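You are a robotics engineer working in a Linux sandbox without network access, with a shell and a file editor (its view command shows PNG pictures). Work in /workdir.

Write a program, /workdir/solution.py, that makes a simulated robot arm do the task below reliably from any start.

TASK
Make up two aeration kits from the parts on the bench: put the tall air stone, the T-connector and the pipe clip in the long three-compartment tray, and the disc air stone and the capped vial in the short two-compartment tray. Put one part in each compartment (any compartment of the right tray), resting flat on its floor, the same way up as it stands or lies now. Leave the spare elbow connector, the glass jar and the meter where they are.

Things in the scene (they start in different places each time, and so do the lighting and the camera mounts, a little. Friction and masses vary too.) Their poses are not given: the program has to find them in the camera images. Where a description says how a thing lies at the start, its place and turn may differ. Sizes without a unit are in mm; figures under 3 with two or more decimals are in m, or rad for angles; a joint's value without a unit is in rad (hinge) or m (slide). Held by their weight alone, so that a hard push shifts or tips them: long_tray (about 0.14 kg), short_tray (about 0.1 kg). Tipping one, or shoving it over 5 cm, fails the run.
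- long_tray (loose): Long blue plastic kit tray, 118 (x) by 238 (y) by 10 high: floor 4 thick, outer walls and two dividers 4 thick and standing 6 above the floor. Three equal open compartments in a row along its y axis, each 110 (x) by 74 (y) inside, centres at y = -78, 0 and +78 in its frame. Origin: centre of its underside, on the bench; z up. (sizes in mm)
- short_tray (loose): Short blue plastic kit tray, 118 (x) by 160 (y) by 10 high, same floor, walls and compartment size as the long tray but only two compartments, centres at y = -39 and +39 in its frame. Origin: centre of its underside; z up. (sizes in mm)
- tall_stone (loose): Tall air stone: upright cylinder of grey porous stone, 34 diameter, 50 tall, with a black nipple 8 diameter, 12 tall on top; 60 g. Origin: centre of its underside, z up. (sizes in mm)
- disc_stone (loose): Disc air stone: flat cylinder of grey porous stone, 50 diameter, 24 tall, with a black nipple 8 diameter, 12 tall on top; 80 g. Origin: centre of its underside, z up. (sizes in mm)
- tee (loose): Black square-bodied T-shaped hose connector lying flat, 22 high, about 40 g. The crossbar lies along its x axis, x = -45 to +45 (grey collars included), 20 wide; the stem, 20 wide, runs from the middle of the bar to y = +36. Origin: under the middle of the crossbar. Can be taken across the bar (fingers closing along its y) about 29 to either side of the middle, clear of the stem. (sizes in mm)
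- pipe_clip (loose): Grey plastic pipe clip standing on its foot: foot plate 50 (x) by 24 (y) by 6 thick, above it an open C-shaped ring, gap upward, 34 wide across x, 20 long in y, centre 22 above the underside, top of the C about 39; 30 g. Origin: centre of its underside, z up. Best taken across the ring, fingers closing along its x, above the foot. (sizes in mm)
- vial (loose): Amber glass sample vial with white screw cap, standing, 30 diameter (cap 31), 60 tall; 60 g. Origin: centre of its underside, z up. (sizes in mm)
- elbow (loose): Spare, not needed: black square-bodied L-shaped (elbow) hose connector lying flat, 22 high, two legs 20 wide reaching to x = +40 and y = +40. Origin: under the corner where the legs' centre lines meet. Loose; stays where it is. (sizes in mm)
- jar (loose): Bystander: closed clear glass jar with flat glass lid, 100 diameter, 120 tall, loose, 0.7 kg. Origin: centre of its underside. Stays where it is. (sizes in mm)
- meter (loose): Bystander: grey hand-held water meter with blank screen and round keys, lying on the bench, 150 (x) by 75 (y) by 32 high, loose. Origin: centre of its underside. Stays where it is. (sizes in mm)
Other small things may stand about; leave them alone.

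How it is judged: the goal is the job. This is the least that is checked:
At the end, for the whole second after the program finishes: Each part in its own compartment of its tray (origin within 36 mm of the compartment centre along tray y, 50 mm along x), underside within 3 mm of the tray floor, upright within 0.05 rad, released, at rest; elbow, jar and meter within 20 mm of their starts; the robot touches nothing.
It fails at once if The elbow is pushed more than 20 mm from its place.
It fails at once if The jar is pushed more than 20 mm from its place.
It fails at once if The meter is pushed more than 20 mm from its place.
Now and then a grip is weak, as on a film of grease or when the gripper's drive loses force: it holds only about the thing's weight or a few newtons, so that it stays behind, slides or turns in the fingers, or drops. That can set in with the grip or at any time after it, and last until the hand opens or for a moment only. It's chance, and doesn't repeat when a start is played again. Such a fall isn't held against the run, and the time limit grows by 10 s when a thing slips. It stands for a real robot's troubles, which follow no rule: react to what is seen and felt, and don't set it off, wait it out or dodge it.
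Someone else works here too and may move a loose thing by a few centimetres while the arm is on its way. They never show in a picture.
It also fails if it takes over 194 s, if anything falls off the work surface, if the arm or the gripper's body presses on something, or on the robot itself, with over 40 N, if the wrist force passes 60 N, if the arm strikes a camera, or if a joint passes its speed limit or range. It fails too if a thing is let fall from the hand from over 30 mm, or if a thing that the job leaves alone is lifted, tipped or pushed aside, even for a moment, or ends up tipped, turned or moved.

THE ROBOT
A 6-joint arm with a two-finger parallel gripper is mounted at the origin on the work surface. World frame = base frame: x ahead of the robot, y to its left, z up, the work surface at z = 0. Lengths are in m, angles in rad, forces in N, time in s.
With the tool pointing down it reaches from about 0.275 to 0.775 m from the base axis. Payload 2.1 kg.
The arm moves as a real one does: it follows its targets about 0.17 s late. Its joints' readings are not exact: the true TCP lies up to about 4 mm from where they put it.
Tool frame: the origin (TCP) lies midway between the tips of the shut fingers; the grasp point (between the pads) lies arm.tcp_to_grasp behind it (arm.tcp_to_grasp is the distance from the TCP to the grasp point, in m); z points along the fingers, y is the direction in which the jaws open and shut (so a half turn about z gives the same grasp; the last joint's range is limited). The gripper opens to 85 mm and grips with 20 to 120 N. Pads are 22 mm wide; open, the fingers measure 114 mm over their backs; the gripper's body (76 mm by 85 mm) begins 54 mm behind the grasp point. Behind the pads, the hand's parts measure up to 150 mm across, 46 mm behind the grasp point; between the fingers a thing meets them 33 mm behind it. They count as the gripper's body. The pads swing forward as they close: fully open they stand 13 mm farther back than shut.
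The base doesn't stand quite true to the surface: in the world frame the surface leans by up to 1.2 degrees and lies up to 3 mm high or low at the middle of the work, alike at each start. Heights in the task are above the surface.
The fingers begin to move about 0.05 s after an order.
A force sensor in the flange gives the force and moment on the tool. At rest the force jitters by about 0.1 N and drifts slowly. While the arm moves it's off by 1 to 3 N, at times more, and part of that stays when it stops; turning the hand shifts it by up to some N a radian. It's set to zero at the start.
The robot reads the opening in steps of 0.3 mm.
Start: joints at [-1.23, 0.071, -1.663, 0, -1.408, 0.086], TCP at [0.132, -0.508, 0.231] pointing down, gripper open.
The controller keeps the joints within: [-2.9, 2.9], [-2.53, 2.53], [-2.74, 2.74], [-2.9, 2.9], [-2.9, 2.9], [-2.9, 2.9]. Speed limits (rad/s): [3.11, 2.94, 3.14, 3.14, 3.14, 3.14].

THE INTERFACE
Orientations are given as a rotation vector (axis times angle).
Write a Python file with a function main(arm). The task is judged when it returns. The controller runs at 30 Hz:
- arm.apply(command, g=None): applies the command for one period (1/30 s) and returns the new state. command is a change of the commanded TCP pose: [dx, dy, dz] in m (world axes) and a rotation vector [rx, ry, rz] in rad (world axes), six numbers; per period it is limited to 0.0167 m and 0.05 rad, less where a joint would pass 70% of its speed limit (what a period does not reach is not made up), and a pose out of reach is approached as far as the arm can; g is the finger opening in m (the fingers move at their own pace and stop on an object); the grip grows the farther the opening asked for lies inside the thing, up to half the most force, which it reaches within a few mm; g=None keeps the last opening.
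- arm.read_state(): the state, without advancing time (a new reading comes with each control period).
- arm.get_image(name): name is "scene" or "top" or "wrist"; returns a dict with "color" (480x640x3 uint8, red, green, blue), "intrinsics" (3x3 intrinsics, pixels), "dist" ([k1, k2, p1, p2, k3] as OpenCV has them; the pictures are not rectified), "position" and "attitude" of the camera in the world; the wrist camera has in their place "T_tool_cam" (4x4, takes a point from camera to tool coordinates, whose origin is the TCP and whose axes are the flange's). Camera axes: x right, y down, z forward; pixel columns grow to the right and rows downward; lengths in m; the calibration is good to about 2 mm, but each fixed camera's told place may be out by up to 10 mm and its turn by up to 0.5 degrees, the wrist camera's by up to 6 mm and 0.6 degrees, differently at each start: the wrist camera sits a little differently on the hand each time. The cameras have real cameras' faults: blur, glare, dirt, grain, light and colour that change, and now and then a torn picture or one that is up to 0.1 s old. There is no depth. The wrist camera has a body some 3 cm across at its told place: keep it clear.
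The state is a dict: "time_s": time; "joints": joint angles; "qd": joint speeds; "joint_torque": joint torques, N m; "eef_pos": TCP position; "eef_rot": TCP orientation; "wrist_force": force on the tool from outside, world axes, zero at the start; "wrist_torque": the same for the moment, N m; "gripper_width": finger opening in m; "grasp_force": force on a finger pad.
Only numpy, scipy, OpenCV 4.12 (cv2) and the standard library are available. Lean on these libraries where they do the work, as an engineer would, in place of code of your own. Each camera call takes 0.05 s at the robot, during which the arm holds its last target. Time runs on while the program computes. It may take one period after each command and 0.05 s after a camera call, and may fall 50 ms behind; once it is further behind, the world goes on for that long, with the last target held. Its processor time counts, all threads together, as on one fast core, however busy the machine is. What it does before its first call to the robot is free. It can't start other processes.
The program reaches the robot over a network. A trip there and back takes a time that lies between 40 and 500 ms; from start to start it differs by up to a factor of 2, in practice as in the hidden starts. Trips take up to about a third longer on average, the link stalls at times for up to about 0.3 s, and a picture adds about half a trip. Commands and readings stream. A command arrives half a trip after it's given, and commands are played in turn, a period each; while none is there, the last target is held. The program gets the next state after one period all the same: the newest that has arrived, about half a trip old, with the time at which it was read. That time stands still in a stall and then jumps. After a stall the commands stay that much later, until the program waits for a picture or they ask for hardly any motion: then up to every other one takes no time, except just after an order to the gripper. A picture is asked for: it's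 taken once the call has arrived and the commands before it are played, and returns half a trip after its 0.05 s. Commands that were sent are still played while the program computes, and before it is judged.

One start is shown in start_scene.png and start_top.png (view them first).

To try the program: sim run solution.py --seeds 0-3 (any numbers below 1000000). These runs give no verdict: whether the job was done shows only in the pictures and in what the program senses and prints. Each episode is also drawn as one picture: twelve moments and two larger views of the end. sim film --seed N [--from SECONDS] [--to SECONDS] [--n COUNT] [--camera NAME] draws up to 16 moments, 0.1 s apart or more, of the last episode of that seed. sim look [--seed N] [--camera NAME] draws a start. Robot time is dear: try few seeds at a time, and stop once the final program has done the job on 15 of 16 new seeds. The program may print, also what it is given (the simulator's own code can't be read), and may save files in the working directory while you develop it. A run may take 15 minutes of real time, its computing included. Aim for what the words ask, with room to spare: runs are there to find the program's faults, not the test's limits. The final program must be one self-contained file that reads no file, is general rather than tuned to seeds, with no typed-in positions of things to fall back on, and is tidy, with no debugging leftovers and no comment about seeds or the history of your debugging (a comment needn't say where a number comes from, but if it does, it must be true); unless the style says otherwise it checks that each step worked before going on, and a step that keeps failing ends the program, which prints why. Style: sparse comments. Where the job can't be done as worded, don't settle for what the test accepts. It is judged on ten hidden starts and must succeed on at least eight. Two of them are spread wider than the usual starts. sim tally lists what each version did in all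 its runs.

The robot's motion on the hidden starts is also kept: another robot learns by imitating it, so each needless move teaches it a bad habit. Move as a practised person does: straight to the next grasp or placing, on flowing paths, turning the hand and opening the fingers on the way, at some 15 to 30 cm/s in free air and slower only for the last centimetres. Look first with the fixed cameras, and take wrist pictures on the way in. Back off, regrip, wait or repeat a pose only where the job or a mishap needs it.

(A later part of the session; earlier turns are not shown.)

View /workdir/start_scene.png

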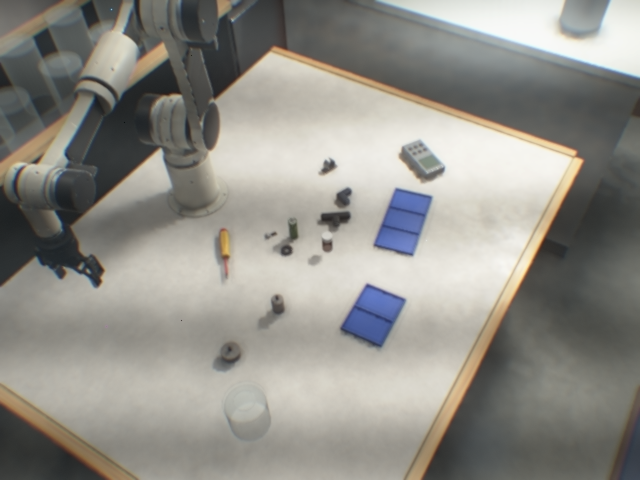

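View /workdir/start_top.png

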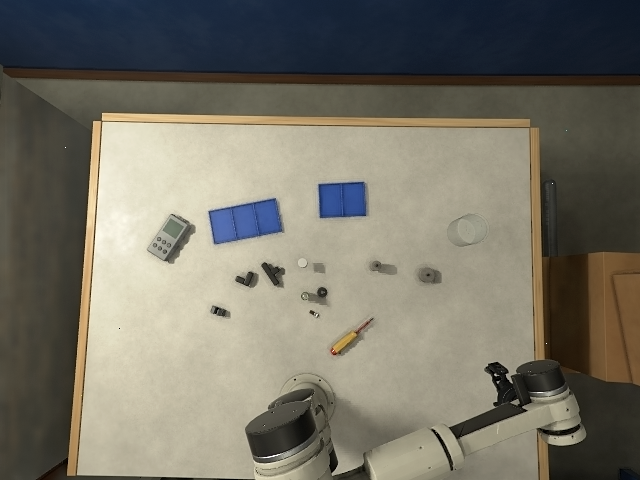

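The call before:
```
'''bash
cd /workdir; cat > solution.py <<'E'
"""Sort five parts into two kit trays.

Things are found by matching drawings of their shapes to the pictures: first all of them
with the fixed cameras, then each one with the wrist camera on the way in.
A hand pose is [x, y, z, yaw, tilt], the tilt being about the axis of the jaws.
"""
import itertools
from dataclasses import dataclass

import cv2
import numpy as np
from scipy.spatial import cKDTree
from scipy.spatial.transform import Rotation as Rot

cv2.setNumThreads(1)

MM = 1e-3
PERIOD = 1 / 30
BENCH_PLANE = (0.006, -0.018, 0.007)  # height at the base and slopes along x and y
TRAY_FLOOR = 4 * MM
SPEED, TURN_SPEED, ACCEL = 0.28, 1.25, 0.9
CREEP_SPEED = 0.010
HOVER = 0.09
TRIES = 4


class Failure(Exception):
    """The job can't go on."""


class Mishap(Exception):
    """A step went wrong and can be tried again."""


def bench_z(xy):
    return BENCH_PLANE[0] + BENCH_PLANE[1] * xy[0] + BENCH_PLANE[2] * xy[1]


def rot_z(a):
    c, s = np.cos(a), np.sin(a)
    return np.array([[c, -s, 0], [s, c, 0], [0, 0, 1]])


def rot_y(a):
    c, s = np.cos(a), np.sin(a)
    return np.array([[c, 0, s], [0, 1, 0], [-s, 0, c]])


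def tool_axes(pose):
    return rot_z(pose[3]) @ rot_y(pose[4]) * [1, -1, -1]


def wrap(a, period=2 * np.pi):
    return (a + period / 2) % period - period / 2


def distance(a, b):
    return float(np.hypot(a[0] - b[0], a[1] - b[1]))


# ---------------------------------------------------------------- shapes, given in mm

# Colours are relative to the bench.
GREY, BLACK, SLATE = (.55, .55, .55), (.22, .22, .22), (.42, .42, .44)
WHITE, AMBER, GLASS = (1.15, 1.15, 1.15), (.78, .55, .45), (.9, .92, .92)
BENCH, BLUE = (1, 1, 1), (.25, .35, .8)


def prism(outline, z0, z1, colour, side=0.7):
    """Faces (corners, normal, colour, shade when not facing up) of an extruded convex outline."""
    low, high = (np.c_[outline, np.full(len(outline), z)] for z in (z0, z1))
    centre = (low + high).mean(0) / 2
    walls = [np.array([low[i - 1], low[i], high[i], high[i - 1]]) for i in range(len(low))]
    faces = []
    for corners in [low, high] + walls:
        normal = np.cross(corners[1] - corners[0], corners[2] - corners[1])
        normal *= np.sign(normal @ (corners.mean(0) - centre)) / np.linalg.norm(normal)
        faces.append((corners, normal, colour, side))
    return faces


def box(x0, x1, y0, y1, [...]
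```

```text
0 1.4 [] [0.58 0.45] 0.81 1597 [[0.2, -0.2], [0.2, -0.15], [0.2, -0.1], [0.25, -0.2], [0.25, -0.15], [0.25, -0.1], [0.3, -0.2], [0.3, -0.15], [0.35, -0.05], [0.35, 0.0], [0.35, 0.05], [0.4, -0.05], [0.4, 0.0], [0.5, -0.05], [0.5, 0.1], [0.5, 0.35], [0.55, 0.1]]
1 1.36 [] [0.56 0.5 ] 0.68 851 [[0.2, -0.15], [0.2, -0.1], [0.25, -0.2], [0.25, -0.15], [0.25, -0.1], [0.3, -0.2], [0.35, -0.05], [0.35, 0.0], [0.35, 0.05], [0.4, -0.05], [0.4, -0.0], [0.45, 0.25], [0.45, 0.3]]
2 1.45 [] [0.54 0.51] 0.76 1237 [[0.2, -0.2], [0.2, -0.15], [0.2, -0.1], [0.25, -0.2], [0.25, -0.15], [0.25, -0.1], [0.3, -0.2], [0.3, -0.05], [0.35, -0.05], [0.35, 0.0], [0.35, 0.3], [0.4, -0.05], [0.45, 0.2]]
3 1.45 [] [ 0.5  -0.47] 0.68 811 [[0.2, -0.15], [0.2, -0.1], [0.25, -0.2], [0.25, -0.15], [0.25, -0.1], [0.3, -0.2], [0.4, -0.05], [0.45, 0.2], [0.45, 0.25], [0.45, 0.4], [0.5, 0.4], [0.55, 0.4]]
4 1.29 [] [0.36 0.05] 0.79 2730 [[0.2, -0.15], [0.2, -0.1], [0.2, -0.0], [0.2, 0.05], [0.2, 0.1], [0.25, -0.2], [0.25, -0.15], [0.25, -0.1], [0.25, 0.0], [0.25, 0.05], [0.25, 0.1], [0.3, -0.2], [0.3, -0.05], [0.3, -0.0], [0.3, 0.05], [0.3, 0.1], [0.35, 0.1], [0.4, 0.1], [0.45, -0.6], [0.45, 0.1], [0.5, -0.6], [0.5, -0.45], [0.5, -0.4], [0.5, 0.1], [0.5, 0.4], [0.55, -0.45], [0.55, 0.1], [0.55, 0.4], [0.6, 0.4]]
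5 1.33 [] [ 0.51 -0.44] 0.83 729 [[0.2, -0.15], [0.2, -0.1], [0.25, -0.2], [0.25, -0.15], [0.25, -0.1], [0.3, -0.2], [0.35, 0.2], [0.4, 0.1], [0.4, 0.15], [0.4, 0.25], [0.5, 0.4], [0.55, 0.4], [0.6, 0.4]]
6 1.38 [] [0.5  0.49] 0.82 2911 [[0.2, -0.15], [0.2, -0.1], [0.2, -0.05], [0.2, -0.0], [0.25, -0.2], [0.25, -0.15], [0.25, -0.1], [0.25, -0.05], [0.25, -0.0], [0.3, -0.2], [0.3, -0.05], [0.3, -0.0], [0.35, -0.05], [0.35, -0.0], [0.4, -0.3], [0.4, -0.05], [0.4, -0.0], [0.4, 0.2], [0.4, 0.25], [0.45, -0.3]]
7 1.39 [] [ 0.5  -0.46] 0.85 897 [[0.2, -0.15], [0.2, -0.1], [0.25, -0.2], [0.25, -0.15], [0.25, -0.1], [0.3, -0.2], [0.35, -0.05], [0.4, -0.05], [0.45, 0.45], [0.5, 0.45], [0.55, 0.45]]
8 1.25 [] [ 0.54 -0.49] 0.73 684 [[0.2, -0.15], [0.2, -0.1], [0.25, -0.2], [0.25, -0.15], [0.25, -0.1], [0.3, -0.2], [0.4, -0.05], [0.4, 0.3], [0.4, 0.35], [0.45, -0.05], [0.45, 0.4], [0.5, 0.4], [0.55, 0.4], [0.55, 0.45]]
9 1.42 [] [ 0.6  -0.46] 0.85 1831 [[0.2, -0.15], [0.2, -0.1], [0.2, 0.2], [0.2, 0.25], [0.2, 0.3], [0.25, -0.2], [0.25, -0.15], [0.25, -0.1], [0.25, 0.2], [0.25, 0.25], [0.25, 0.3], [0.3, -0.2], [0.35, -0.0], [0.4, -0.05], [0.4, 0.0], [0.4, 0.35], [0.45, 0.4], [0.5, 0.4], [0.55, 0.4]]
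10 1.38 [] [ 0.32 -0.3 ] 0.78 1347 [[0.2, -0.15], [0.2, -0.1], [0.25, -0.2], [0.25, -0.15], [0.25, -0.1], [0.3, -0.2], [0.35, 0.0], [0.35, 0.05], [0.4, -0.05], [0.4, -0.0], [0.4, 0.25], [0.4, 0.3], [0.45, 0.2], [0.5, -0.25], [0.5, -0.2], [0.5, 0.2], [0.5, 0.4], [0.55, -0.45], [0.55, 0.4], [0.6, -0.45], [0.6, 0.4]]
11 1.32 [('jar', 28)] [0.22 0.14] 0.77 1081 [[0.2, -0.15], [0.2, -0.1], [0.25, -0.2], [0.25, -0.15], [0.25, 0.2], [0.3, 0.15], [0.3, 0.2], [0.3, 0.25], [0.35, -0.05], [0.35, 0.25]]
12 1.36 [] [ 0.5  -0.53] 0.71 886 [[0.2, -0.15], [0.2, -0.1], [0.25, -0.2], [0.25, -0.15], [0.25, -0.1], [0.3, -0.2], [0.35, 0.0], [0.35, 0.05], [0.4, -0.05], [0.4, -0.0], [0.45, -0.15], [0.45, 0.35], [0.45, 0.5], [0.5, 0.5], [0.55, 0.5]]
13 1.39 [] [0.56 0.49] 0.86 998 [[0.2, -0.15], [0.2, -0.1], [0.25, -0.2], [0.25, -0.15], [0.25, -0.1], [0.3, -0.2], [0.35, -0.05], [0.35, 0.0], [0.35, 0.05], [0.4, -0.35], [0.4, -0.05], [0.4, -0.0], [0.45, 0.2], [0.55, -0.05]]
14 1.43 [] [0.57 0.52] 0.79 899 [[0.2, -0.15], [0.2, -0.1], [0.25, -0.2], [0.25, -0.15], [0.25, -0.1], [0.3, -0.2], [0.3, 0.0], [0.3, 0.05], [0.35, -0.05], [0.35, 0.0], [0.35, 0.05], [0.4, -0.2], [0.4, -0.05], [0.4, -0.0]]
15 1.45 [] [ 0.51 -0.5 ] 0.75 775 [[0.2, -0.15], [0.2, -0.1], [0.25, -0.2], [0.25, -0.15], [0.25, -0.1], [0.3, -0.2], [0.3, 0.4], [0.35, 0.0], [0.35, 0.05], [0.4, -0.05], [0.4, -0.0], [0.5, 0.4], [0.55, 0.35], [0.55, 0.4]]
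16 1.39 [] [0.56 0.54] 0.68 906 [[0.2, -0.15], [0.2, -0.1], [0.25, -0.2], [0.25, -0.15], [0.25, -0.1], [0.3, -0.2], [0.35, -0.05], [0.35, -0.0], [0.35, 0.05], [0.4, -0.05], [0.5, -0.45], [0.5, 0.15], [0.55, -0.45]]
17 1.28 [('pipe_clip', 182)] [ 0.54 -0.48] 0.65 1159 [[0.2, -0.15], [0.2, -0.1], [0.25, -0.2], [0.25, -0.15], [0.25, -0.1], [0.3, -0.2], [0.35, -0.05], [0.35, 0.0], [0.35, 0.05], [0.4, -0.15], [0.4, -0.1], [0.4, -0.05], [0.4, -0.0], [0.45, -0.15], [0.45, -0.1], [0.45, 0.25], [0.45, 0.45], [0.5, 0.1], [0.5, 0.25], [0.5, 0.4], [0.5, 0.45], [0.55, 0.4]]
18 1.31 [] [0.52 0.54] 0.81 4334 [[0.2, -0.15], [0.2, -0.1], [0.2, -0.05], [0.2, -0.0], [0.2, 0.05], [0.25, -0.2], [0.25, -0.15], [0.25, -0.1], [0.25, -0.05], [0.25, -0.0], [0.25, 0.05], [0.3, -0.2], [0.3, -0.05], [0.3, 0.0], [0.3, 0.05], [0.35, -0.05], [0.35, 0.0], [0.35, 0.05], [0.4, -0.05], [0.4, -0.0], [0.4, 0.05], [0.45, -0.0], [0.55, -0.0]]
19 1.31 [] [0.53 0.47] 0.82 872 [[0.2, -0.15], [0.2, -0.1], [0.25, -0.2], [0.25, -0.15], [0.25, -0.1], [0.3, -0.2], [0.35, -0.05], [0.35, 0.0], [0.35, 0.05], [0.4, -0.05], [0.4, -0.0]]
20 1.34 [] [ 0.5  -0.53] 0.76 1772 [[0.2, -0.15], [0.2, -0.1], [0.2, 0.15], [0.2, 0.2], [0.2, 0.25], [0.25, -0.2], [0.25, -0.15], [0.25, -0.1], [0.25, 0.25], [0.25, 0.3], [0.3, -0.4], [0.3, -0.2], [0.3, 0.25], [0.3, 0.3], [0.35, -0.4], [0.35, -0.05], [0.35, 0.0], [0.4, -0.05], [0.45, 0.4], [0.5, 0.35], [0.5, 0.4], [0.55, 0.35], [0.6, -0.3], [0.6, -0.25], [0.65, -0.25]]
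21 1.35 [] [ 0.47 -0.53] 0.81 973 [[0.2, -0.15], [0.2, -0.1], [0.25, -0.2], [0.25, -0.15], [0.25, -0.1], [0.3, -0.2], [0.35, -0.05], [0.35, 0.0], [0.35, 0.05], [0.4, -0.05], [0.4, -0.0]]
22 1.36 [] [0.5  0.47] 0.74 805 [[0.2, -0.2], [0.2, -0.15], [0.2, -0.1], [0.25, -0.2], [0.25, -0.15], [0.25, -0.1], [0.3, -0.2], [0.35, 0.3]]
23 1.33 [] [ 0.54 -0.52] 0.69 893 [[0.2, -0.15], [0.2, -0.1], [0.25, -0.2], [0.25, -0.15], [0.25, -0.1], [0.3, -0.2], [0.3, 0.0], [0.35, -0.05], [0.35, 0.0], [0.35, 0.05], [0.4, -0.05]]
```

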